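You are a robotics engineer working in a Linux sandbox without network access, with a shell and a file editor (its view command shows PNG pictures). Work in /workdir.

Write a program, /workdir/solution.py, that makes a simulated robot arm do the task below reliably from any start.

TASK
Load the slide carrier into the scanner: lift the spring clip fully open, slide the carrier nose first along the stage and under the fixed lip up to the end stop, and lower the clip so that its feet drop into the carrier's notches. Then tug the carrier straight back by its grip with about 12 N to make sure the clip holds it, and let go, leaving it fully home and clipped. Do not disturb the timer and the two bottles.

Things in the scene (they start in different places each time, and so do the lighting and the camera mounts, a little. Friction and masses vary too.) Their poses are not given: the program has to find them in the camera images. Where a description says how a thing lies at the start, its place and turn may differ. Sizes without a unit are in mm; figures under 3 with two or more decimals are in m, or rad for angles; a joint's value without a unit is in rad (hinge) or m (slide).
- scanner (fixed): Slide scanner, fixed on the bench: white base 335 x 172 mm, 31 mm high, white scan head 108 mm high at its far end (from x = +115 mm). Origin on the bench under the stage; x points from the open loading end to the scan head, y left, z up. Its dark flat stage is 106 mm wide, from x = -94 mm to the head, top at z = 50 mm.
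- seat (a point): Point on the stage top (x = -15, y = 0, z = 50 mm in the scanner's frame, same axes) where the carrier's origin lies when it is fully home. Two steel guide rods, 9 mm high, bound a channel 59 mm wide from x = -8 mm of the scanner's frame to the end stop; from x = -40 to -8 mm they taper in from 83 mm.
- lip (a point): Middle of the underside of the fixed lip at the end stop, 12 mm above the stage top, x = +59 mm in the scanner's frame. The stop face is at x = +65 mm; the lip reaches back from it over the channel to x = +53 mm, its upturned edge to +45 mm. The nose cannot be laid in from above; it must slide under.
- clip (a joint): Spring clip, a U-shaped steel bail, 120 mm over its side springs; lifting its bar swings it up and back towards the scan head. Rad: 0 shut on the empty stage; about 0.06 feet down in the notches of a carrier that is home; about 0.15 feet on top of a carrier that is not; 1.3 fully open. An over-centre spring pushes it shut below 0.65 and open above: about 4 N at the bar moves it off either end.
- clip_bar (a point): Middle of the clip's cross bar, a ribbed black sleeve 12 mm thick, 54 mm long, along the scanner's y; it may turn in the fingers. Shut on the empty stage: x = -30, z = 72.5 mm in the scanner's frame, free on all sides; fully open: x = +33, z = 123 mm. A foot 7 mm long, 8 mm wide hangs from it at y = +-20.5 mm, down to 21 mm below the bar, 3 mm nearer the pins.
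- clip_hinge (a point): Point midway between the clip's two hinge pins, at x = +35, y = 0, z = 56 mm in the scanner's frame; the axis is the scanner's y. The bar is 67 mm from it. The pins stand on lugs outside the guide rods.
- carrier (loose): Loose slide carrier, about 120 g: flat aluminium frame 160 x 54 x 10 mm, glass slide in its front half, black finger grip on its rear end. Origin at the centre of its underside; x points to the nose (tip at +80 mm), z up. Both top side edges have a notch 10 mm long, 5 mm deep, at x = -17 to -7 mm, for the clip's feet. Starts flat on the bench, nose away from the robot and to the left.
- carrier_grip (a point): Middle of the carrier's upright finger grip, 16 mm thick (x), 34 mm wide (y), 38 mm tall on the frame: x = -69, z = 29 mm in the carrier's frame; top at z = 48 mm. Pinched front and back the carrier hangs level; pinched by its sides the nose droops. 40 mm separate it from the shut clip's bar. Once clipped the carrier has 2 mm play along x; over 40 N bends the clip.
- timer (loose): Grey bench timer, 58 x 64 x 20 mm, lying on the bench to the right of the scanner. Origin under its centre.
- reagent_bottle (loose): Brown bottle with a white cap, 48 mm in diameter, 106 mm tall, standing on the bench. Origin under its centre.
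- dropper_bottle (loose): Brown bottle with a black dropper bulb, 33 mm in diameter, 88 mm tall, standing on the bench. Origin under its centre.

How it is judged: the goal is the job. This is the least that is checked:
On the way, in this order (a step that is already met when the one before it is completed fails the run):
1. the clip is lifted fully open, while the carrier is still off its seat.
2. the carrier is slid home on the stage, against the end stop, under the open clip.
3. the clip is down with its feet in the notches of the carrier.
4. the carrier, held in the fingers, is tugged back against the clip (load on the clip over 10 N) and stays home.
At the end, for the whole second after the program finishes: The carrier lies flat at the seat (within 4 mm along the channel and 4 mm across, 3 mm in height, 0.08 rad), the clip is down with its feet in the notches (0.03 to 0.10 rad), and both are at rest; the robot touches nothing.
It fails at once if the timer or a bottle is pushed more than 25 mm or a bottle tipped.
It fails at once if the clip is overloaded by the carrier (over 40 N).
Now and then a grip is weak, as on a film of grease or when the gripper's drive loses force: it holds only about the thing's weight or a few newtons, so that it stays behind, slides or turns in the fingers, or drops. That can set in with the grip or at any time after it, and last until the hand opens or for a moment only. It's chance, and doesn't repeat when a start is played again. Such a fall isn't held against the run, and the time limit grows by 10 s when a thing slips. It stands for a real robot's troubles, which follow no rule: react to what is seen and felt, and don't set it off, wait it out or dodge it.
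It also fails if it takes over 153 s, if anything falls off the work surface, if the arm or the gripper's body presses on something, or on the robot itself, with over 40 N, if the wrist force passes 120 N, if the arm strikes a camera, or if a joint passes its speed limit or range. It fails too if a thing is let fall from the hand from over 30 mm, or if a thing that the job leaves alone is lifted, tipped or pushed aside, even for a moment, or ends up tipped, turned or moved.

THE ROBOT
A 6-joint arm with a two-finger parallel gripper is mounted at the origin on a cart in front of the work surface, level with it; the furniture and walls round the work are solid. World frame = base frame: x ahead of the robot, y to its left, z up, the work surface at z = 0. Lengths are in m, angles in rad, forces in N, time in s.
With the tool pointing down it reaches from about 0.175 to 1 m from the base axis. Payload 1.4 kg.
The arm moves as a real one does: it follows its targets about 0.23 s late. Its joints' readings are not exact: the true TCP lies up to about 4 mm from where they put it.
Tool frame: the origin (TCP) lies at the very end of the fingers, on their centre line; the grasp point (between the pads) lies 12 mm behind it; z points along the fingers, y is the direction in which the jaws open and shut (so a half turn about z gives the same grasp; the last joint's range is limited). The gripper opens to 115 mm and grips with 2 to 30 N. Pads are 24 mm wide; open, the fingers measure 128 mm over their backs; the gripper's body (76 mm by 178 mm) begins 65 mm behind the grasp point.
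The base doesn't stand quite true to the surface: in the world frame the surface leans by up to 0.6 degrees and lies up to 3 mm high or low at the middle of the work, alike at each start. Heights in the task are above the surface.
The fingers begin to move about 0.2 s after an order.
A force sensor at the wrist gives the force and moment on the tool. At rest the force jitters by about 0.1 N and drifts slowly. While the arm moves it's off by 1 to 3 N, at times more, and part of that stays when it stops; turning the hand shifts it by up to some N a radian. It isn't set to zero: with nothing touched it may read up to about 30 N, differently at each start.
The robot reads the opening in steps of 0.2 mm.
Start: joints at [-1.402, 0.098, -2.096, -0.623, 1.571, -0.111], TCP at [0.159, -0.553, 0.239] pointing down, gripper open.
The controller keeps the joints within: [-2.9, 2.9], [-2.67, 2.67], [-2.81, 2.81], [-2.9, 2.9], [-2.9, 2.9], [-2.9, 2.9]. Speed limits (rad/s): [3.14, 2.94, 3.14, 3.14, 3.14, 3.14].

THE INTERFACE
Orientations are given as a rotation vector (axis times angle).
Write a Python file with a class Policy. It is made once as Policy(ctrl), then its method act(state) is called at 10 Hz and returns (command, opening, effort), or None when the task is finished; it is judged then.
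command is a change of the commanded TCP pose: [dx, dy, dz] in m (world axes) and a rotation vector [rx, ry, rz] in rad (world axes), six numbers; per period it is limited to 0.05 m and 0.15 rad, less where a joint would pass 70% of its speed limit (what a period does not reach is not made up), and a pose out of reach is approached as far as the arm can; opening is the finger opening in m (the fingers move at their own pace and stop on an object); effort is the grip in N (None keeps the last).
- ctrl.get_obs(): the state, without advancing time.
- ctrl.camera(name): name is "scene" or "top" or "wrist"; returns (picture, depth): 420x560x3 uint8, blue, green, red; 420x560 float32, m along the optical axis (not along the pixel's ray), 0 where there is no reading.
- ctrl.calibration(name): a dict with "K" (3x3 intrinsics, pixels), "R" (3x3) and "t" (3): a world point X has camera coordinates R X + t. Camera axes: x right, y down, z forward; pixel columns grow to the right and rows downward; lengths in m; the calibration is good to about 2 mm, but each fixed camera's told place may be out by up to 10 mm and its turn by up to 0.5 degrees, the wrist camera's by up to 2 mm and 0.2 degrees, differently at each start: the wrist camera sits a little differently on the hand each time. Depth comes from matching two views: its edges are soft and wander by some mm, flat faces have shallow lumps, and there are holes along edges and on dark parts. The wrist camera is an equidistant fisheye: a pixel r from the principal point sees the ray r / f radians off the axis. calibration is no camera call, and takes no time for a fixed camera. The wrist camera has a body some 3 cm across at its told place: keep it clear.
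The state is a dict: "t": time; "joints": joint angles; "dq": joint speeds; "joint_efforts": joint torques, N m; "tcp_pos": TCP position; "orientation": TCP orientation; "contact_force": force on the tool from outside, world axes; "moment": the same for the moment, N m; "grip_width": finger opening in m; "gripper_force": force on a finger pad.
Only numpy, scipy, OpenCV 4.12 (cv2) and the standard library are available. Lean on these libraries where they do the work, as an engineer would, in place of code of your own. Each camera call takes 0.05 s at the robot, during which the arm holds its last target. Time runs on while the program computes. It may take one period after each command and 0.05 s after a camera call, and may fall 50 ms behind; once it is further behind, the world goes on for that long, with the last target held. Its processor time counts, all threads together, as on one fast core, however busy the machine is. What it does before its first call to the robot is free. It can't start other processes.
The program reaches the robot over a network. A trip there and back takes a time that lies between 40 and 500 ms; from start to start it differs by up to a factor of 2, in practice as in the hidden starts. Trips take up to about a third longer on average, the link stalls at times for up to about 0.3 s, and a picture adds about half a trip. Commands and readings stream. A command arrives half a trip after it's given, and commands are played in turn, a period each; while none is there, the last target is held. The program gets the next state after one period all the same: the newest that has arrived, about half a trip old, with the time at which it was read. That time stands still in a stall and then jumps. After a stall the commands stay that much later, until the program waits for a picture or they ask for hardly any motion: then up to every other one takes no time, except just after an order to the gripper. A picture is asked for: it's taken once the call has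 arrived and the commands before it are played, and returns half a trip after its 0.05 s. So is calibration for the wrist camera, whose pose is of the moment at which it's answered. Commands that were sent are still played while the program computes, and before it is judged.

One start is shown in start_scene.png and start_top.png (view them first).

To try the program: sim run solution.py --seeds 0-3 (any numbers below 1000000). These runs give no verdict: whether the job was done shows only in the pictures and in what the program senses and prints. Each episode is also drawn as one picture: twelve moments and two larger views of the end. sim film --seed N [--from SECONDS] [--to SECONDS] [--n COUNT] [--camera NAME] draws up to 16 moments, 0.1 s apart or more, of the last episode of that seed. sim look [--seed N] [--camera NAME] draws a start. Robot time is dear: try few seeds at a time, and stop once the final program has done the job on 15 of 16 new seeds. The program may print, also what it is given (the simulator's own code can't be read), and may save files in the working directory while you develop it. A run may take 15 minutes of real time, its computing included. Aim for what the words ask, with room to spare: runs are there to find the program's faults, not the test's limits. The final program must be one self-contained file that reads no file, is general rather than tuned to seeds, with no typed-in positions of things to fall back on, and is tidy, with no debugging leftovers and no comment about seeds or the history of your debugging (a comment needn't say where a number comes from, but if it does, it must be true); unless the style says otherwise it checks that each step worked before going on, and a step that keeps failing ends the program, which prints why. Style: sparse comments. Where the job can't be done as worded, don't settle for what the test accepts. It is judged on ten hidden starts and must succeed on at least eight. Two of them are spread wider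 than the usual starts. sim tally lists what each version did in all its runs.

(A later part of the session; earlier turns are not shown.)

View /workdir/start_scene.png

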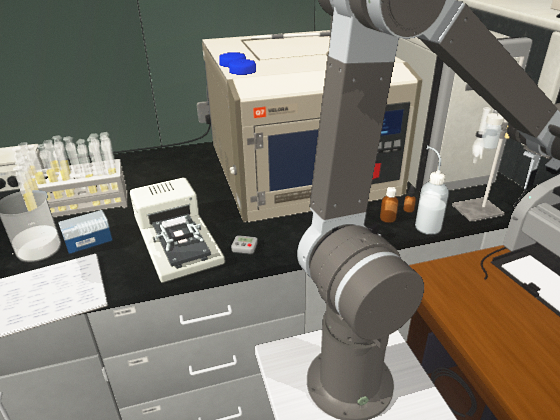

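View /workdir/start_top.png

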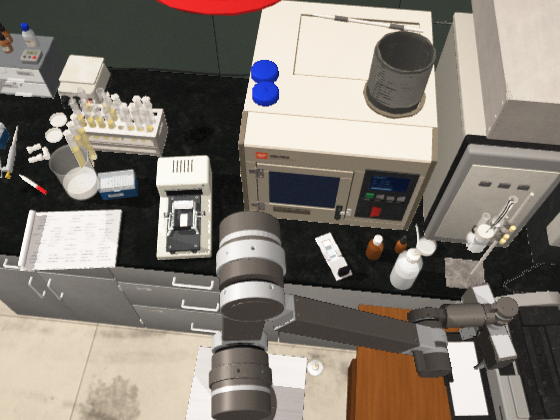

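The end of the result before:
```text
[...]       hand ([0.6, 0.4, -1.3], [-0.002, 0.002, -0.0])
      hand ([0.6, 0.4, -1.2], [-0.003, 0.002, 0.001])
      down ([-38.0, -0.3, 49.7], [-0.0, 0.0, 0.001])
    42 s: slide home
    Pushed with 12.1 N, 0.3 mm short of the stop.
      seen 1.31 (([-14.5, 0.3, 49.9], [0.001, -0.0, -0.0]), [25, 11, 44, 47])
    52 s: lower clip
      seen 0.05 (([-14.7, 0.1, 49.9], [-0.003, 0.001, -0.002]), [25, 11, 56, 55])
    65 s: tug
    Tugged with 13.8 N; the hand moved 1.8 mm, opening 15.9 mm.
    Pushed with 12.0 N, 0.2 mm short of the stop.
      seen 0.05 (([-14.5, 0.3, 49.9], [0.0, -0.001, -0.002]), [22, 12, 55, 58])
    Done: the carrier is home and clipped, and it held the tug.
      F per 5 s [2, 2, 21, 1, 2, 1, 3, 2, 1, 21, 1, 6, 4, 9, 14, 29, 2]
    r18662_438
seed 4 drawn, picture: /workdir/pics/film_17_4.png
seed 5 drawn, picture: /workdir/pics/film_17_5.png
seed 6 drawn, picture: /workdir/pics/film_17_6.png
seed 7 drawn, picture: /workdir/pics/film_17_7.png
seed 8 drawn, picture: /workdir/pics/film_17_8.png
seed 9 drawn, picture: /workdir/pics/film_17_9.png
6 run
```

```bash
cd /workdir; python3 vw.py r18591_406; python3 lg.py r18591_406 2 8.5-13.5 66-73| cut -c1-120; cat > t4.py <<'E'
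from t2 import *
for n in sys.argv[1:]:
  d,V=load(n);P=np.vstack([v.cloud[v.valid][::3] for v in V[2:3]]);P=P[P[:,2]>.06]
  from scipy.spatial import cKDTree
  tr=cKDTree(P);best=(9,)
  for st,*_ in d['log']:
    c=(pose(st['tcp_pos'],st['orientation'])@d['mount'])[:3,3];dd=tr.query(c[:3],k=10)[0][-1]
    if dd<best[0]:best=(dd,st['t'],c)
  print(n,best)
  for z in np.arange(.06,.3,.03):
    m=(abs(P[:,2]-z)<.015)&(P[:,1]>-.2)&(P[:,1]<.1)&(P[:,0]>.5)
    if m.any():print(round(z,2),m.sum(),np.percentile(P[m,0],[.5,2,50]).round(3))
E
python3 t4.py r18591_406 r18662_438
```

View /workdir/pics/v.png

```bash
cd /workdir; sim film --seed 7 --from 20 --to 34 --n 12 --camera top
```

```text
--
8.53 [ -29.9   -0.0   62.5] [ -29.8   -0.1   63.2] F [   0.0    0.0    0.0] w 0 34.1 g 0.0
8.69 [ -29.9   -0.0   62.5] [ -29.8   -0.1   62.9] F [   0.1   -0.1   -0.2] w 0 34.1 g 0.0
8.93 [ -29.9   -0.0   62.5] [ -29.9   -0.1   62.7] F [   0.1   -0.0    0.0] w 0 34.1 g 0.0
9.09 [ -29.9   -0.0   62.5] [ -29.9   -0.1   62.6] F [   0.0    0.2   -0.2] w 0 22.9 g 0.0
9.34 [ -29.9   -0.0   62.5] [ -30.0   -0.1   62.6] F [  -1.5   -0.6    2.0] w 0 12.0 g 7.0
9.53 [ -29.9   -0.0   62.5] [ -30.0   -0.1   62.6] F [  -1.6   -0.2    1.9] w 0 12.0 g 7.0
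9.72 [ -29.1   -0.0   65.3] [ -30.0   -0.1   62.6] F [  -1.8   -0.2    2.0] w 0 12.0 g 7.0
9.93 [ -26.7   -0.0   71.8] [ -30.0   -0.1   62.6] F [  -1.9   -0.2    2.1] w 0 12.0 g 7.0
10.07 [ -23.2    0.0   79.0] [ -30.0   -0.1   62.6] F [  -2.2   -0.0    1.9] w 0 12.0 g 7.0
10.22 [ -18.8   -0.0   85.7] [ -30.0   -0.1   62.6] F [  -1.7    0.4    2.2] w 0 12.0 g 7.0
10.51 [ -13.7    0.0   91.8] [ -29.1   -0.2   66.4] F [   2.8    3.8   -6.2] w 0 11.7 g 7.0
10.68 [  -7.9    0.0   97.3] [ -27.3   -0.2   71.7] F [  -1.5    3.6   -4.1] w 0 11.7 g 7.0
10.92 [  -1.5   -0.0  102.0] [ -23.3   -0.1   80.6] F [  -9.8    1.4    1.2] w 0 12.0 g 7.0
11.08 [   5.4   -0.0  106.0] [ -20.2   -0.1   85.8] F [ -13.8    0.0    5.1] w 0 12.2 g 7.0
11.34 [  12.8   -0.0  109.1] [ -12.3   -0.0   94.4] F [ -13.5   -2.1    9.7] w 0 15.4 g 7.0
11.37 [  20.4   -0.0  111.3] [ -11.5   -0.0   95.2] F [ -14.2   -1.9    9.2] w 0 15.9 g 7.0
11.71 [  27.6   -0.0  112.5] [   1.0    0.2  104.9] F [  -1.8    1.2    1.7] w 0 11.7 g 6.4
11.90 [  31.2   -0.0  112.9] [   5.6    0.2  107.6] F [  -3.7    1.5    5.7] w 0 12.0 g 7.0
12.12 [  31.5    0.0  113.0] [  10.6    0.1  109.3] F [  -1.4    1.7    3.7] w 0 12.0 g 7.0
12.34 [  31.5    0.0  113.0] [  18.5    0.1  111.2] F [   0.0    2.2    2.5] w 0 11.7 g 7.0
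12.53 [  31.5    0.0  113.0] [  24.8    0.0  111.9] F [   1.2    2.9    0.4] w 0 11.7 g 7.0
12.74 [  31.5    0.0  113.0] [  29.1   -0.0  112.2] F [   2.0    3.6   -1.3] w 0 11.7 g 7.0
12.93 [  31.5    0.0  113.0] [  30.4   -0.1  112.3] F [   2.1    4.5   -3.6] w 0 11.7 g 7.0
13.11 [  31.5    0.0  113.0] [  30.8   -0.1  112.4] F [   2.1    4.7   -4.9] w 34 11.7 g 7.0
13.32 [  31.5    0.0  113.0] [  30.9   -0.1  112.4] F [   2.7    4.7   -5.6] w 34 11.7 g 7.0
--
66.03 [ -86.7    0.4   67.6] [ -85.6    0.3   68.1] F [   0.0    0.0    0.0] w 0 15.9 g 25.0
66.19 [ -86.7    0.4   67.6] [ -85.6    0.3   68.1] F [   0.5   -0.3   -0.3] w 0 15.9 g 25.0
66.40 [ -86.7    0.4   67.6] [ -85.6    0.3   68.1] F [   1.0    0.1   -0.3] w 0 15.9 g 25.0
66.61 [ -87.1    0.4   67.5] [ -85.6    0.3   68.1] F [   0.9    0.3   -0.8] w 0 15.9 g 25.0
66.77 [ -87.1    0.4   67.5] [ -85.6    0.3   68.1] F [   0.9    0.1   -0.8] w 0 15.9 g 25.0
66.97 [ -87.1    0.4   67.5] [ -85.6    0.3   68.1] F [   1.1    0.3   -0.7] w 0 15.9 g 25.0
67.22 [ -87.1    0.4   67.5] [ -85.6    0.3   68.1] F [   1.6    0.2   -0.8] w 0 15.9 g 25.0
67.43 [ -87.1    0.4   67.5] [ -85.6    0.3   68.1] F [   3.2    0.8   -2.9] w 0 15.9 g 25.0
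67.62 [ -87.1    0.4   67.5] [ -85.6    0.3   68.1] F [   3.0    0.7   -3.0] w 0 15.9 g 25.0
67.83 [ -87.1    0.4   67.5] [ -85.6    0.3   68.1] F [   3.3    0.7   -2.7] w 0 15.9 g 25.0
68.02 [ -85.6    0.4   68.0] [ -85.6    0.3   68.1] F [   3.5    0.7   -3.0] w 0 15.9 g 25.0
68.23 [ -85.6    0.4   68.0] [ -85.6    0.3   68.1] F [   3.3    0.7   -2.9] w 21 15.9 g 25.0
68.41 [ -85.6    0.4   68.0] [ -85.6    0.3   68.1] F [   3.4    0.6   -2.9] w 21 15.9 g 25.0
68.58 [ -85.6    0.4   68.0] [ -85.7    0.3   68.1] F [   1.8   -0.1   -2.1] w 21 16.2 g 6.0
68.78 [ -85.6    0.4   68.0] [ -87.0    0.2   67.2] F [ -10.1   -1.3    2.0] w 21 19.2 g 0.4
69.03 [ -85.6    0.4   68.0] [ -87.6   -0.1   66.7] F [ -10.4   -1.3    1.7] w 21 20.9 g 0.0
69.23 [ -85.1    0.4   68.0] [ -86.5    0.3   67.5] F [ -10.6   -2.0    1.3] w 21 20.9 g 0.0
69.42 [ -84.1    0.3   68.0] [ -86.1    0.5   67.8] F [ -10.5   -1.7    1.6] w 21 20.9 g 0.0
69.62 [ -83.5    0.2   68.0] [ -85.9    0.6   67.9] F [ -10.6   -1.5    1.5] w 21 20.9 g 0.0
69.78 [ -82.3    0.2   68.0] [ -85.8    0.5   68.0] F [ -10.8   -1.6    1.5] w 21 20.9 g 0.0
70.03 [ -81.1    0.2   68.0] [ -84.4    0.4   68.7] F [ -10.5   -1.4    1.3] w 21 20.9 g 0.0
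70.13 [ -80.2    0.2   68.0] [ -83.7    0.4   69.0] F [ -10.5   -1.6    1.2] w 21 20.9 g 0.0
70.40 [ -80.2    0.2   68.0] [ -83.1    0.2   68.4] F [ -10.3   -1.4    1.4] w 21 20.9 g 0.0
70.62 [ -80.2    0.2   68.0] [ -82.6    0.2   68.1] F [ -15.2   -2.1    5.8] w 21 21.2 g 2.3
70.81 [ -80.2    0.2   68.0] [ -81.5    0.4   68.1] F [ -22.6   -4.1   14.0] w 21 21.2 g 5.9
71.03 [ -80.2    0.2   68.0] [ -81.4    0.4   68.1] F [ -22.4   -3.7   13.2] w 21 21.4 g 6.0
71.20 [ -80.2    0.2   68.0] [ -81.3    0.4   68.1] F [ -22.6   -3.9   13.5] w 21 21.7 g 6.0
71.43 [ -80.2    0.2   68.0] [ -81.2    0.4   68.1] F [ -22.5   -4.1   13.6] w 21 21.7 g 6.0
71.60 [ -80.2    0.2   68.0] [ -81.2    0.4   68.1] F [ -22.7   -3.9   13.5] w 36 21.7 g 6.0
71.80 [ -80.2    0.2   68.0] [ -81.2    0.4   68.1] F [ -22.6   -4.0   13.6] w 36 21.7 g 6.0
71.97 [ -80.2    0.2   68.0] [ -81.4    0.5   68.0] F [ -28.5   -5.9   21.1] w 36 21.4 g 9.0
72.14 [ -80.2    0.2   68.0] [ -80.9    0.1   68.0] F [  -9.9   -2.1    1.3] w 36 23.2 g 0.0
72.43 [ -80.1    0.4   83.0] [ -79.7   -0.1   68.1] F [ -10.5   -1.8    1.5] w 36 35.9 g 0.0
72.58 [ -80.0    0.7  113.0] [ -79.7   -0.0   68.1] F [ -10.9   -1.8    1.6] w 36 36.1 g 0.0
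72.82 [ -79.9    1.0  142.1] [ -79.7    0.0   68.1] F [ -10.5   -1.7    1.7] w 36 36.1 g 0.0
72.99 [ -79.9    1.1  155.3] [ -80.4   -0.3   70.6] F [ -10.2   -1.2    1.5] w 36 36.1 g 0.0
r18591_406 (np.float64(0.009288187892436598), 26.6833, array([ 0.60410446, -0.04434744,  0.16707232]))
0.06 375 [0.592 0.593 0.596]
0.09 1950 [0.591 0.592 0.596]
0.12 2142 [0.592 0.593 0.6  ]
0.15 2904 [0.595 0.595 0.6  ]
0.18 1881 [0.595 0.595 0.599]
0.21 824 [0.595 0.595 0.599]
r18662_438 (np.float64(0.03393239773607228), 29.5417, array([ 0.58579731, -0.1392412 ,  0.16840437]))
0.06 405 [0.592 0.593 0.596]
0.09 1643 [0.592 0.593 0.596]
0.12 2340 [0.592 0.594 0.6  ]
0.15 1604 [0.595 0.595 0.6  ]
0.18 1328 [0.595 0.595 0.6  ]
0.21 595 [0.598 0.598 0.6  ]
```

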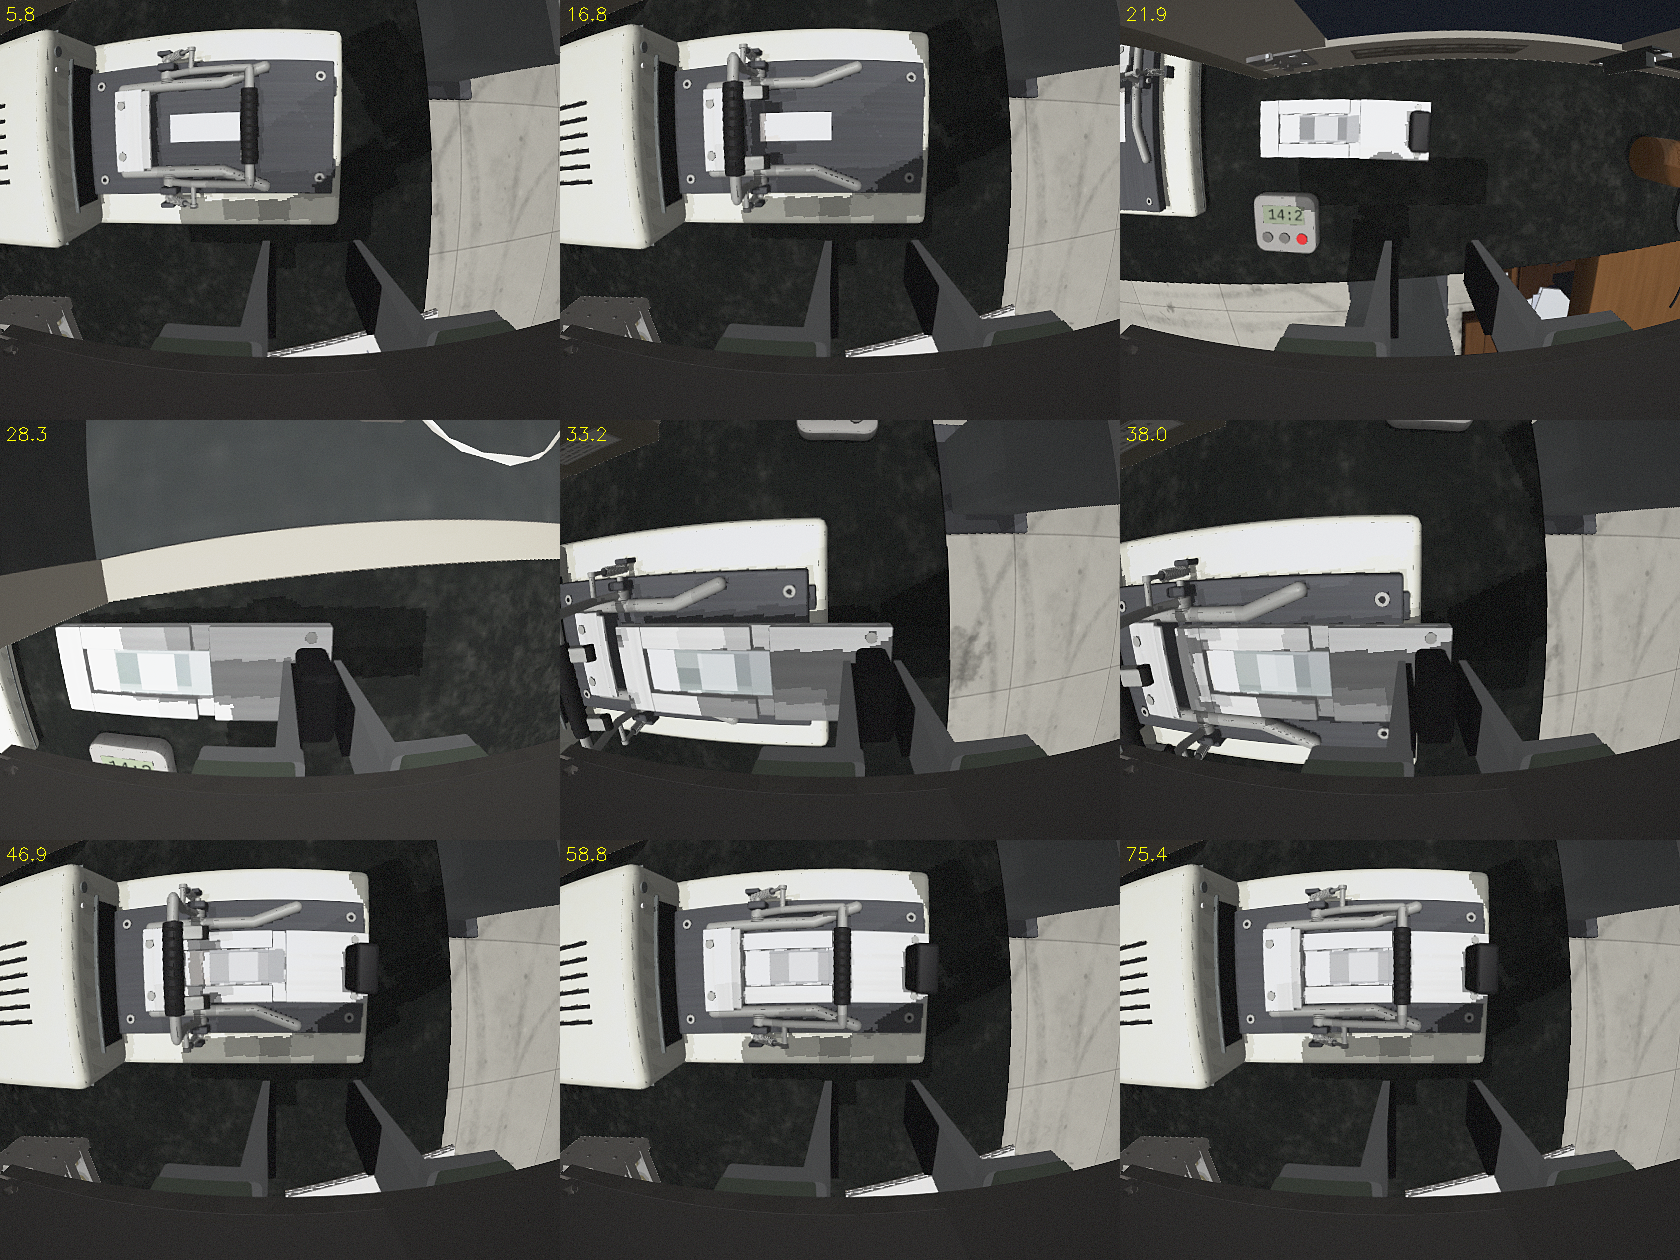

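```text
picture: /workdir/pics/part_0_7.png
```

```bash
cd /workdir; cat > t5.py <<'E'
from u import *
d=pickle.load(open('data/w6.pkl','rb'))
P=np.vstack([cloud(d[n],1)[d[n][0][1]>0] for n in ['c1']]);P=P[(P[:,0]>.54)&(P[:,2]>.13)]
for y in np.arange(-.4,.12,.02):
    m=abs(P[:,1]-y)<.01
    if m.sum()>5:k=m&(P[:,0]<.585);print(round(y,2),np.percentile(P[m,0],1).round(3),P[m,2].max().round(2),np.percentile(P[k,2],[2,98]).round(2) if k.any() else '')
E
python3 t5.py; sim look --seed 10 --camera top; ls pics
```

View /workdir/pics/part_0_7.png

```text
-0.26 0.597 0.15 
-0.24 0.592 0.22 
-0.22 0.591 0.26 
-0.2 0.592 0.26 
-0.18 0.596 0.24 
-0.16 0.596 0.23 
-0.14 0.596 0.22 
-0.12 0.596 0.21 
-0.1 0.596 0.21 
-0.08 0.596 0.2 
-0.06 0.596 0.19 
-0.04 0.596 0.19 
-0.02 0.596 0.19 
0.0 0.591 0.18 
0.02 0.591 0.18 
0.04 0.592 0.18 [0.18 0.18]
0.06 0.595 0.17 
0.08 0.594 0.17 [0.16 0.16]
0.1 0.589 0.16 
picture: /workdir/pics/look_1.png
d.png
d2.png
film_11_1.png
film_11_2.png
film_11_3.png
film_17_4.png
film_17_5.png
film_17_6.png
film_17_7.png
film_17_8.png
film_17_9.png
film_7_0.png
film_8_0.png
look_1.png
o.png
part_0_7.png
scenes.png
tops.png
v.png
```

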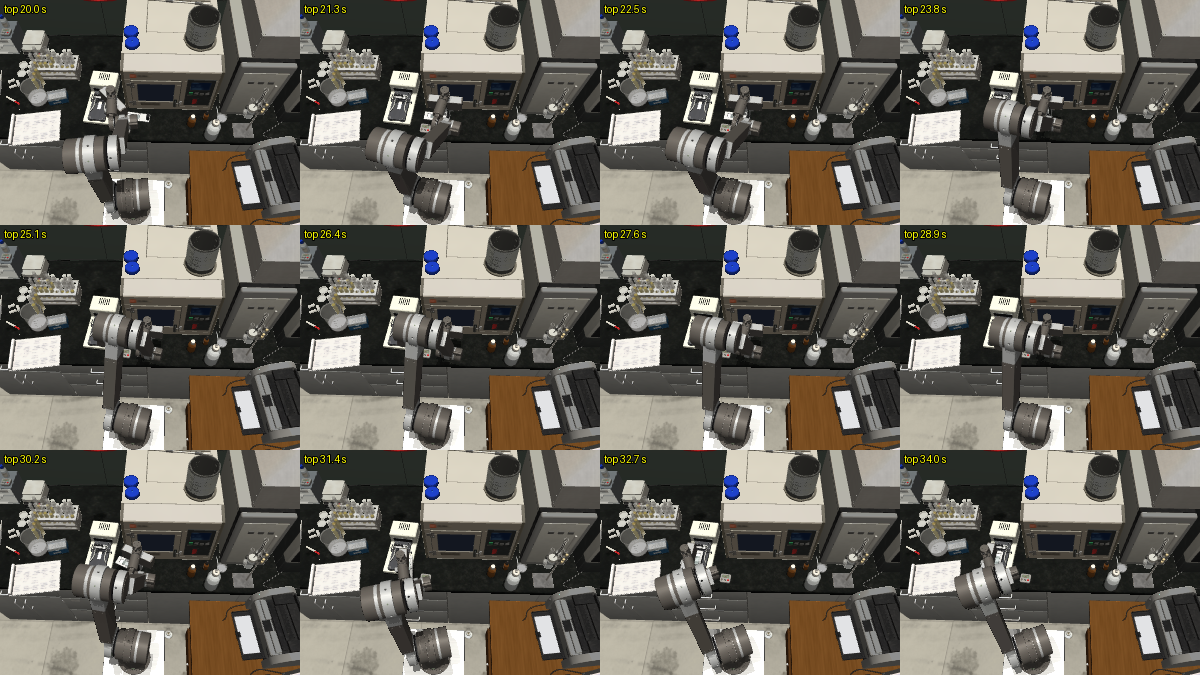

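```bash
cd /workdir; for s in $(seq 11 45); do sim look --seed $s --camera top; done | awk '{print $2}' > looks.txt; python3 - <<'E'
import cv2,numpy as np
fs=['pics/look_1.png']+open('looks.txt').read().split()
ims=[]
for i,f in enumerate(fs):
    im=cv2.imread(f);h,w=im.shape[:2];im=cv2.resize(im,(560,420))[150:310,130:470].copy();cv2.putText(im,str(10+i),(2,150),0,.5,(0,255,255));ims.append(im)
cv2.imwrite('pics/looks.png',np.vstack([np.hstack(ims[i:i+4]) for i in range(0,36,4)]))
E
```

View /workdir/pics/looks.png

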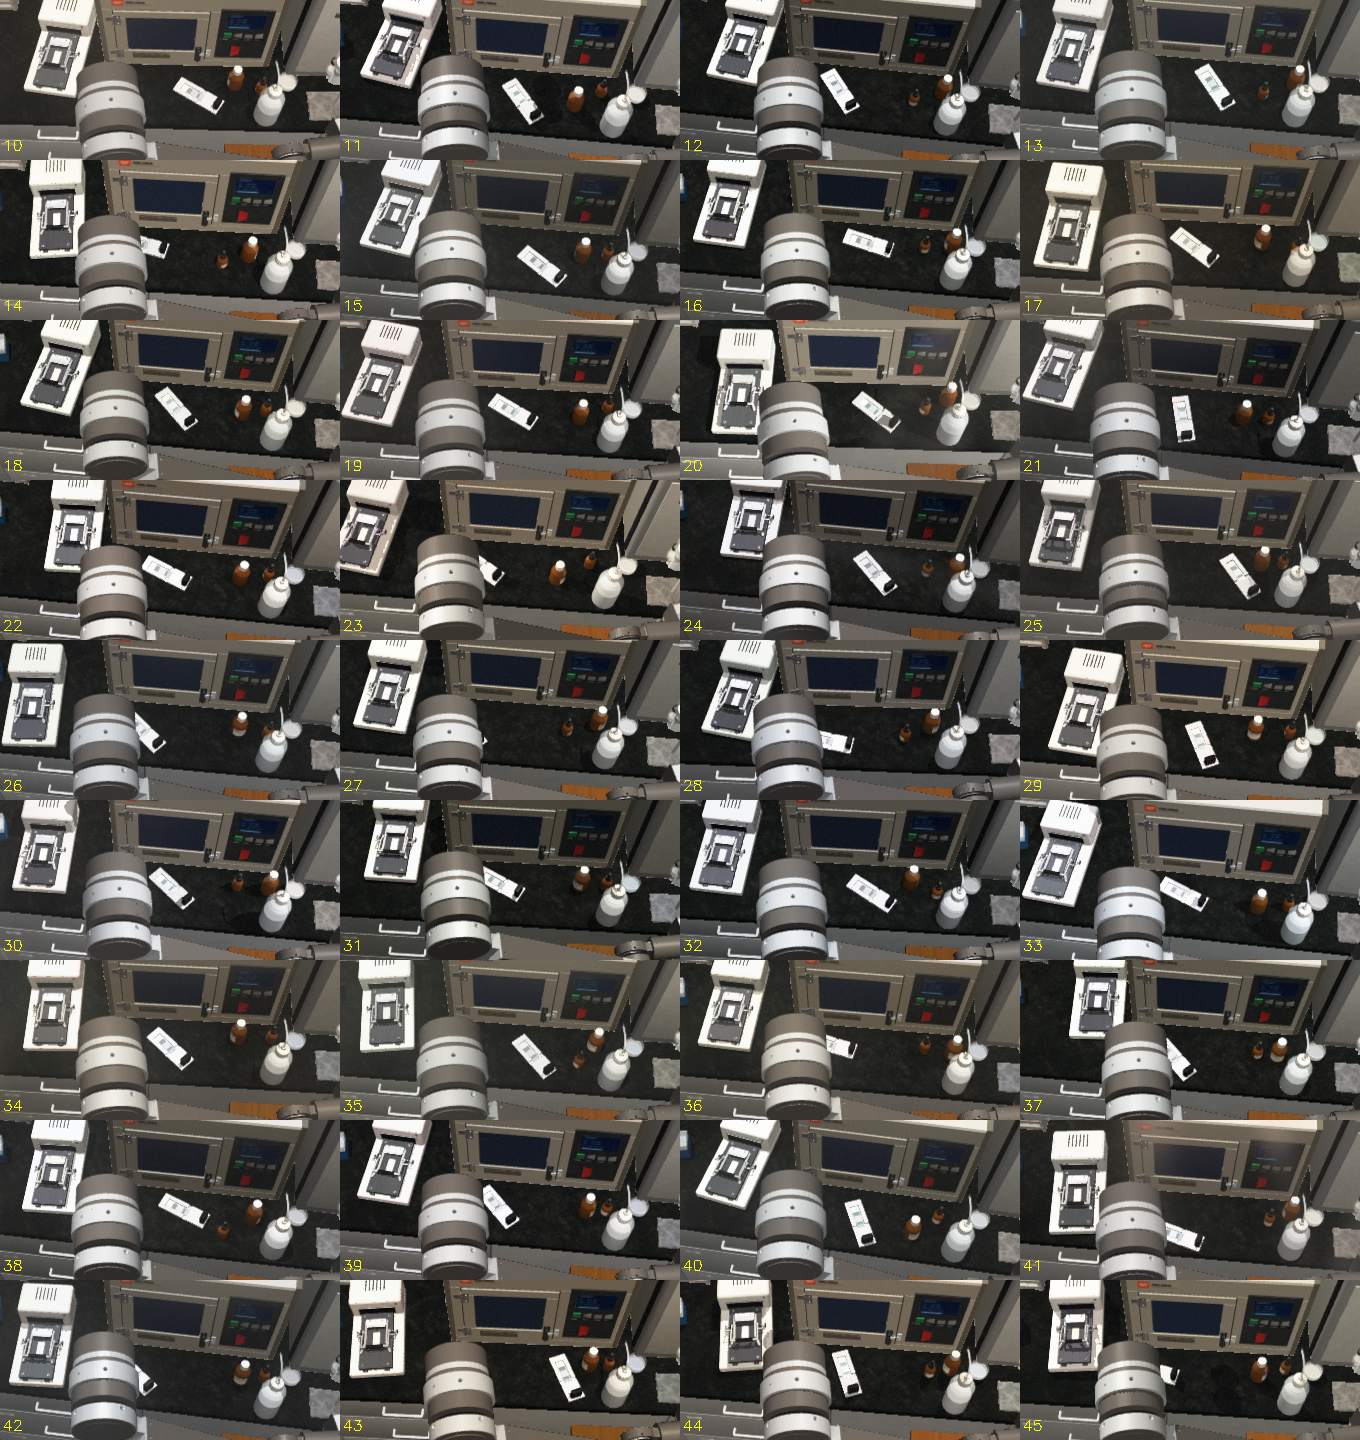

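```bash
cd /workdir; python3 - <<'E'
s=open('p1.py').read()
s=s.replace('''        self.valid = depth > 0
''','''        self.valid = depth > 0
        self.smooth = cv2.morphologyEx(depth, cv2.MORPH_GRADIENT, np.ones((3, 3))) < 0.008 + 0.02 * depth
''').replace('''    def sample(self''','''    def obstacles(self, bench):
        """Points at the height of the hand, without the smear along depth edges."""
        z = self.cloud[..., 2] - bench
        return self.cloud[self.valid & self.smooth & (z > 0.06) & (z < 0.33)]

    def sample(self''')
open('p1.py','w').write(s)
s=open('p2.py').read()
s=s.replace('''    def open(self, opening, effort=10):
        self.opening, self.effort = opening, effort
''','''    def open(self, opening):
        self.opening, self.effort = opening, 6
''').replace("self.open(CAGE, effort=6)","self.open(CAGE)")
s=s.replace('''        return hand


class Policy''','''        return hand

    def clearance(self, hand, points):
        """Distance in mm from the gripper's body, the wrist and its camera to a cloud."""
        p = local(hand, points)
        x, y, z = p.T
        body = norm(np.maximum([abs(x) - 38, abs(y) - 89, z + 75, -z - 170], 0), axis=0)
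        wrist = norm(np.maximum([np.hypot(x, y) - 50, z + 150], 0), axis=0)
        camera = norm(p - self.mount[:3, 3] / MM, axis=1) - 22
        nearest = np.r_[np.min([body, wrist, camera], axis=0), np.full(5, np.inf)]
        return np.partition(nearest, 4)[4]


class Policy''')
s=s.replace('''        self.home = self.tugged = False
        self.steps''','''        self.surroundings = np.empty((0, 3))
        self.home = self.tugged = False
        self.steps''')
s=s.replace('''                self.guess = match_carrier(self.fixed_view(name), self.scanner, REACH, 0.006,
                                           np.arange(-0.7, 2, 0.1), -15)''','''                overview = self.fixed_view(name)
                rough = match_carrier(overview, self.scanner, REACH, 0.006, np.arange(-0.7, 2.2, 0.1), -15)
                self.guess = rough''')
s=s.replace('''                spot = level(self.guess, self.scanner[2, 3])
                view = yield from self.look_from(self.camera_over(spot, -55))''','''                spot = level(self.guess, bench)
                view = yield from self.look_from(shift(x=-25) @ self.camera_over(spot, -25))''')
s=s.replace('''                if found is not None:
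                    self.guess = found
                    return found, view
''','''                if found is not None:
                    self.guess = found
                    if name:
                        # The carrier, seen by both cameras, gives the fixed camera's error.
                        self.surroundings = overview.obstacles(bench) + found[:3, 3] - rough[:3, 3]
                    return found, np.vstack([self.surroundings, view.obstacles(bench)[::3]])
''').replace('''        for name in (None, "top", "scene"):''','''        bench = self.scanner[2, 3]
        for name in (None, "top", "scene"):''').replace('''then where the fixed cameras show it."""''','''then where the fixed cameras show it.

        Returns its pose and the obstacles round it."""''')
a=s.index("    def reach_grip");b=s.index("    def carrier_in_hand")
s=s[:a]+'''    def choose_grasp(self, carrier, obstacles):
        """The most upright, deepest pinch that leaves room round the hand, in the carrier's frame."""
        near = obstacles[norm(obstacles[:, :2] - carrier[:2, 3], axis=1) < 0.25]
        grasps = [shift(GRIP_X, 0, z + 12) @ pose(rotvec=(-lean, 0, 0)) @ shift(z=-12) @ HAND
                  for z in (GRASP_Z, 25, 32, 38) for lean in (0, 0.15, 0.3, 0.45)]
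        room = np.array([self.clearance(carrier @ grasp, near) for grasp in grasps])
        if room.max() < 1:
            raise Failure("there is no room for the hand at the carrier's grip")
        return grasps[np.argmax(room >= min(20, room.max() - 2))]

    def reach_grip(self, goal):
        offset, turn = difference(goal, self.target)
        if abs(offset[1]) > 3 or norm(offset) > 25 or norm(turn[::2]) > 0.06:
            above = shift(z=50) @ goal
            yield from self.open(36)
            yield from self.rise(above[2, 3])
            yield from self.move(above, speed=200)
        yield from self.move(goal, speed=70)
        yield from self.settle()

'''+s[b:]
s=s.replace("def carry_route(self, start, view):","def carry_route(self, start, obstacles):").replace("p = view.cloud[view.valid] - (0, 0, S[2, 3])","p = obstacles - (0, 0, S[2, 3])").replace("if tall.sum() > 200:","if tall.sum() > 50:")
s=s.replace("start, view = yield from self.find_carrier()","start, obstacles = yield from self.find_carrier()").replace('''        route = self.carry_route(start, view)

        yield from self.reach_grip(start)
        yield from self.pinch(25)
        grasp, held = self.target, inv(hand_at(np.eye(4), GRIP_X, 0, GRASP_Z))
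''','''        route, held = self.carry_route(start, obstacles), inv(self.choose_grasp(start, obstacles))
        grasp = start @ inv(held)

        yield from self.reach_grip(grasp)
        yield from self.pinch(25)
''').replace("yield from self.move(grasp @ shift(z=-3), speed=30)","yield from self.move(shift(z=3) @ grasp, speed=30)")
s=s.replace("yield from self.rise(route[0][2, 3] + 5 * MM)","yield from self.rise((route[0] @ inv(held))[2, 3] - 10 * MM)")
s=s.replace("yield from self.reach_grip(self.carrier)","yield from self.reach_grip(hand_at(self.carrier, GRIP_X, 0, GRASP_Z))")
s=s.replace("yield from self.reach_grip(self.scanner @ shift(*SEAT) @ shift(y=y))","yield from self.reach_grip(hand_at(self.scanner @ shift(*SEAT), GRIP_X, y, GRASP_Z))")
open('p2.py','w').write(s)
s=open('devtail.py').read()
a=s.index("    def find_carrier");b=s.index("    def set_down")
s=s[:a]+'''    def choose_grasp(s,c,o):
        g=super().choose_grasp(c,o);s.obs=o
        print('  carrier',sh(c),'scanner',sh(s.scanner),'grasp',sh(g@HAND),'room',s.clearance(c@g,o).round(),'upright',s.clearance(hand_at(c,GRIP_X,0,18),o).round());return g
    def carrier_in_hand(s,h):
        r=yield from super().carrier_in_hand(h);print('  hand',None if r is None else sh(inv(h)@r),s.width());return r
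'''+s[b:]
s=s.replace("            pickle.dump","""            print('  q6 max',max(l[0]['joints'][5] for l in s.log).round(2))
            if hasattr(s,'obs'):
                o=s.surroundings;o=o[(o[:,1]<.12)&(o[:,0]>.33)&(o[:,0]<.75)&(o[:,1]>-.6)][::2]
                c=[(s.clearance(pose(l[0]['tcp_pos'],l[0]['orientation']),o).round().item(),round(l[0]['t'],1)) for l in s.log[::4]];print('  min room',min(c))
            pickle.dump""")
open('devtail.py','w').write(s)
E
cat > t5.py <<'E'
from u import *
d=pickle.load(open('data/w6.pkl','rb'));st=d['top_st'];q=st['joints'][0]
P=np.vstack([cloud(d[n])[(d[n][0][1]>0)&(cv2.morphologyEx(d[n][0][1],cv2.MORPH_GRADIENT,np.ones((3,3)))<.03)] for n in ['top','scene']])-st['tcp_pos']
P=P@np.array([[np.cos(q),-np.sin(q),0],[np.sin(q),np.cos(q),0],[0,0,1]])
m=(P[:,2]>.05)&(P[:,1]>-.19)&(P[:,1]<.12)&(P[:,0]>-.3)&(P[:,0]<.12)
for z in np.arange(.06,.45,.03):
    k=m&(abs(P[:,2]-z)<.015)
    if k.sum()>5:print(round(z,2),'radial',np.percentile(P[k,0],[1,99]).round(3),'lateral',np.percentile(P[k,1],[1,99]).round(3))
E
python3 t5.py; cat p1.py p2.py devtail.py > dev.py; sim run dev.py --seeds 7;sim run dev.py --seeds 37-38; sim run dev.py --seeds 43
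```

```text
0.06 radial [-0.045 -0.034] lateral [0.001 0.014]
0.09 radial [-0.09  0.01] lateral [0.016 0.04 ]
0.12 radial [-0.09  0.04] lateral [-0.053  0.044]
0.15 radial [-0.092  0.059] lateral [-0.055  0.044]
0.18 radial [-0.205  0.073] lateral [-0.103  0.037]
0.21 radial [-0.231 -0.012] lateral [-0.114  0.017]
0.24 radial [-0.264  0.009] lateral [-0.116  0.011]
0.27 radial [-0.298 -0.008] lateral [-0.083 -0.01 ]
0.3 radial [-0.299 -0.209] lateral [-0.078 -0.038]
0.33 radial [-0.3   -0.246] lateral [-0.079 -0.038]
0.36 radial [-0.299 -0.28 ] lateral [-0.078 -0.049]
seed 7: ran (78.25 s, 1.01 s of it while the program computed)
  peaks (forces smoothed over 0.04 s; joint_speed as a share of its limit): {'wrist_N': 20.66, 'joint_speed': 0.48}
  printed:
    6 s: open clip
      seen 1.305 None
    17 s: fetch carrier
      carrier ([543.5, 14.9, 0.1], [-0.002, -0.004, 1.46]) scanner ([588.2, 250.2, 1.5], [0.011, -0.004, -0.092]) grasp ([-69.0, -5.2, 19.2], [-0.45, 0.0, 0.0]) room 37.0 upright -15.0
      hand ([0.7, 0.6, -0.5], [0.004, 0.002, -0.0]) 15.935999999999998
      hand ([0.1, 0.0, 0.0], [-0.002, 0.001, 0.001]) 15.935999999999998
      down ([-38.1, -0.1, 50.4], [0.002, 0.003, 0.003])
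    38 s: slide home
    Pushed with 11.1 N, 0.1 mm short of the stop.
      seen 1.305 (([-14.7, 0.3, 49.9], [0.0, 0.001, -0.0]), [12, 13, 39, 48])
    47 s: lower clip
      seen 0.055 (([-14.8, 0.3, 50.0], [-0.003, 0.001, -0.0]), [12, 8, 54, 55])
    59 s: tug
    Tugged with 13.9 N; the hand moved 1.6 mm, opening 15.9 mm.
    Pushed with 12.3 N, 0.1 mm short of the stop.
      seen 0.055 (([-14.7, 0.4, 49.9], [-0.004, 0.0, 0.0]), [18, 17, 58, 54])
    Done: the carrier is home and clipped, and it held the tug.
      F per 5 s [3, 4, 20, 3, 2, 2, 2, 2, 15, 2, 5, 3, 3, 14, 17, 1]
      q6 max 2.24
      min room (35.0, 24.0)
    r19103_954
seed 7 drawn, picture: /workdir/pics/film_18_7.png
1 run
seed 37: ran (78.41 s, 0.96 s of it while the program computed)
  peaks (forces smoothed over 0.04 s; joint_speed as a share of its limit): {'wrist_N': 20.21, 'joint_speed': 0.45}
  printed:
    5 s: open clip
      seen 1.305 None
    17 s: fetch carrier
      carrier ([482.2, -61.5, -1.3], [-0.005, -0.004, 0.769]) scanner ([629.0, 206.1, 0.2], [0.003, -0.005, 0.078]) grasp ([-69.0, 0.0, 18.0], [0.0, 0.0, 0.0]) room 63.0 upright 63.0
      hand ([0.7, 0.7, -1.0], [0.003, 0.002, -0.001]) 15.935999999999998
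      hand ([-0.2, 0.1, -0.0], [-0.0, 0.0, 0.0]) 15.935999999999998
      down ([-35.9, 1.4, 50.0], [0.001, 0.0, 0.004])
    39 s: slide home
    Pushed with 11.9 N, 0.1 mm short of the stop.
      seen 1.305 (([-14.8, 0.7, 49.9], [0.004, 0.001, 0.003]), [26, 10, 42, 43])
    47 s: lower clip
      seen 0.055 (([-14.8, 0.6, 50.0], [0.003, -0.0, -0.0]), [11, 8, 51, 52])
    59 s: tug
    Tugged with 15.3 N; the hand moved 1.6 mm, opening 15.9 mm.
    Pushed with 11.9 N, 0.1 mm short of the stop.
      seen 0.05 (([-14.6, 0.5, 50.0], [0.002, -0.001, 0.001]), [8, 18, 53, 53])
    Done: the carrier is home and clipped, and it held the tug.
      F per 5 s [3, 2, 19, 2, 1, 2, 8, 13, 16, 1, 6, 3, 2, 16, 17, 1]
      q6 max 1.9
      min room (47.0, 45.7)
    r19171_975
seed 38: ran (84.85 s, 0.93 s of it while the program computed)
  peaks (forces smoothed over 0.04 s; joint_speed as a share of its limit): {'wrist_N': 20.76, 'joint_speed': 0.43}
  printed:
    6 s: open clip
      seen 1.31 None
    18 s: fetch carrier
      carrier ([527.7, -152.1, -0.5], [0.0, -0.003, 1.169]) scanner ([569.1, 279.5, 2.2], [0.01, -0.006, 0.05]) grasp ([-69.0, -1.8, 38.1], [-0.15, 0.0, 0.0]) room 21.0 upright 1.0
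      hand ([0.9, 0.5, -0.6], [-0.001, 0.001, -0.003]) 15.687
      hand ([0.2, -0.1, 0.1], [0.0, 0.001, 0.003]) 15.687
      down ([-38.2, -0.4, 50.2], [0.0, 0.002, -0.005])
    42 s: slide home
    Pushed with 11.7 N, 0.1 mm short of the stop.
      seen 1.31 (([-14.9, 0.1, 49.8], [0.0, 0.001, -0.001]), [25, 19, 45, 45])
    52 s: lower clip
      seen 0.055 (([-14.8, -0.1, 49.9], [-0.0, 0.001, -0.002]), [22, 15, 57, 50])
    65 s: tug
    Tugged with 13.8 N; the hand moved 1.6 mm, opening 15.9 mm.
    Pushed with 12.1 N, 0.0 mm short of the stop.
      seen 0.055 (([-14.9, -0.3, 49.8], [0.0, 0.0, 0.001]), [25, 16, 52, 53])
    Done: the carrier is home and clipped, and it held the tug.
      F per 5 s [3, 1, 20, 1, 2, 2, 3, 2, 1, 17, 1, 6, 4, 1, 14, 17, 1]
      q6 max 2.02
      min room (19.0, 32.1)
    r19171_974
seed 37 drawn, picture: /workdir/pics/film_20_37.png
seed 38 drawn, picture: /workdir/pics/film_20_38.png
2 run
seed 43: ran (83.55 s, 0.94 s of it while the program computed)
  peaks (forces smoothed over 0.04 s; joint_speed as a share of its limit): {'wrist_N': 20.79, 'joint_speed': 0.37}
  printed:
    6 s: open clip
      seen 1.3 None
    18 s: fetch carrier
      carrier ([489.7, -290.7, 0.6], [0.0, -0.001, 0.403]) scanner ([562.2, 324.2, 3.7], [0.007, -0.004, 0.126]) grasp ([-69.0, 0.0, 18.0], [0.0, 0.0, 0.0]) room 29.0 upright 29.0
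      hand ([0.1, -0.0, -1.5], [-0.003, 0.001, -0.0]) 15.935999999999998
      hand ([0.1, -0.0, 0.0], [0.004, -0.0, -0.001]) 15.935999999999998
      down ([-38.0, -0.2, 49.6], [-0.001, 0.0, 0.002])
    42 s: slide home
    Pushed with 11.2 N, 0.1 mm short of the stop.
      seen 1.3 (([-14.9, 0.5, 49.9], [0.0, 0.001, -0.004]), [16, 10, 44, 46])
    52 s: lower clip
      seen 0.05 (([-14.7, 0.5, 49.9], [0.0, 0.001, -0.005]), [19, 12, 55, 49])
    64 s: tug
    Tugged with 14.1 N; the hand moved 1.6 mm, opening 15.9 mm.
    Pushed with 12.1 N, -0.0 mm short of the stop.
      seen 0.05 (([-14.8, 0.3, 49.9], [-0.005, 0.001, -0.004]), [13, 18, 53, 54])
    Done: the carrier is home and clipped, and it held the tug.
      F per 5 s [3, 6, 21, 1, 2, 2, 3, 2, 1, 16, 1, 6, 3, 2, 14, 17, 1]
      q6 max 2.04
      min room (29.0, 27.5)
    r19231_12
seed 43 drawn, picture: /workdir/pics/film_21_43.png
1 run
```

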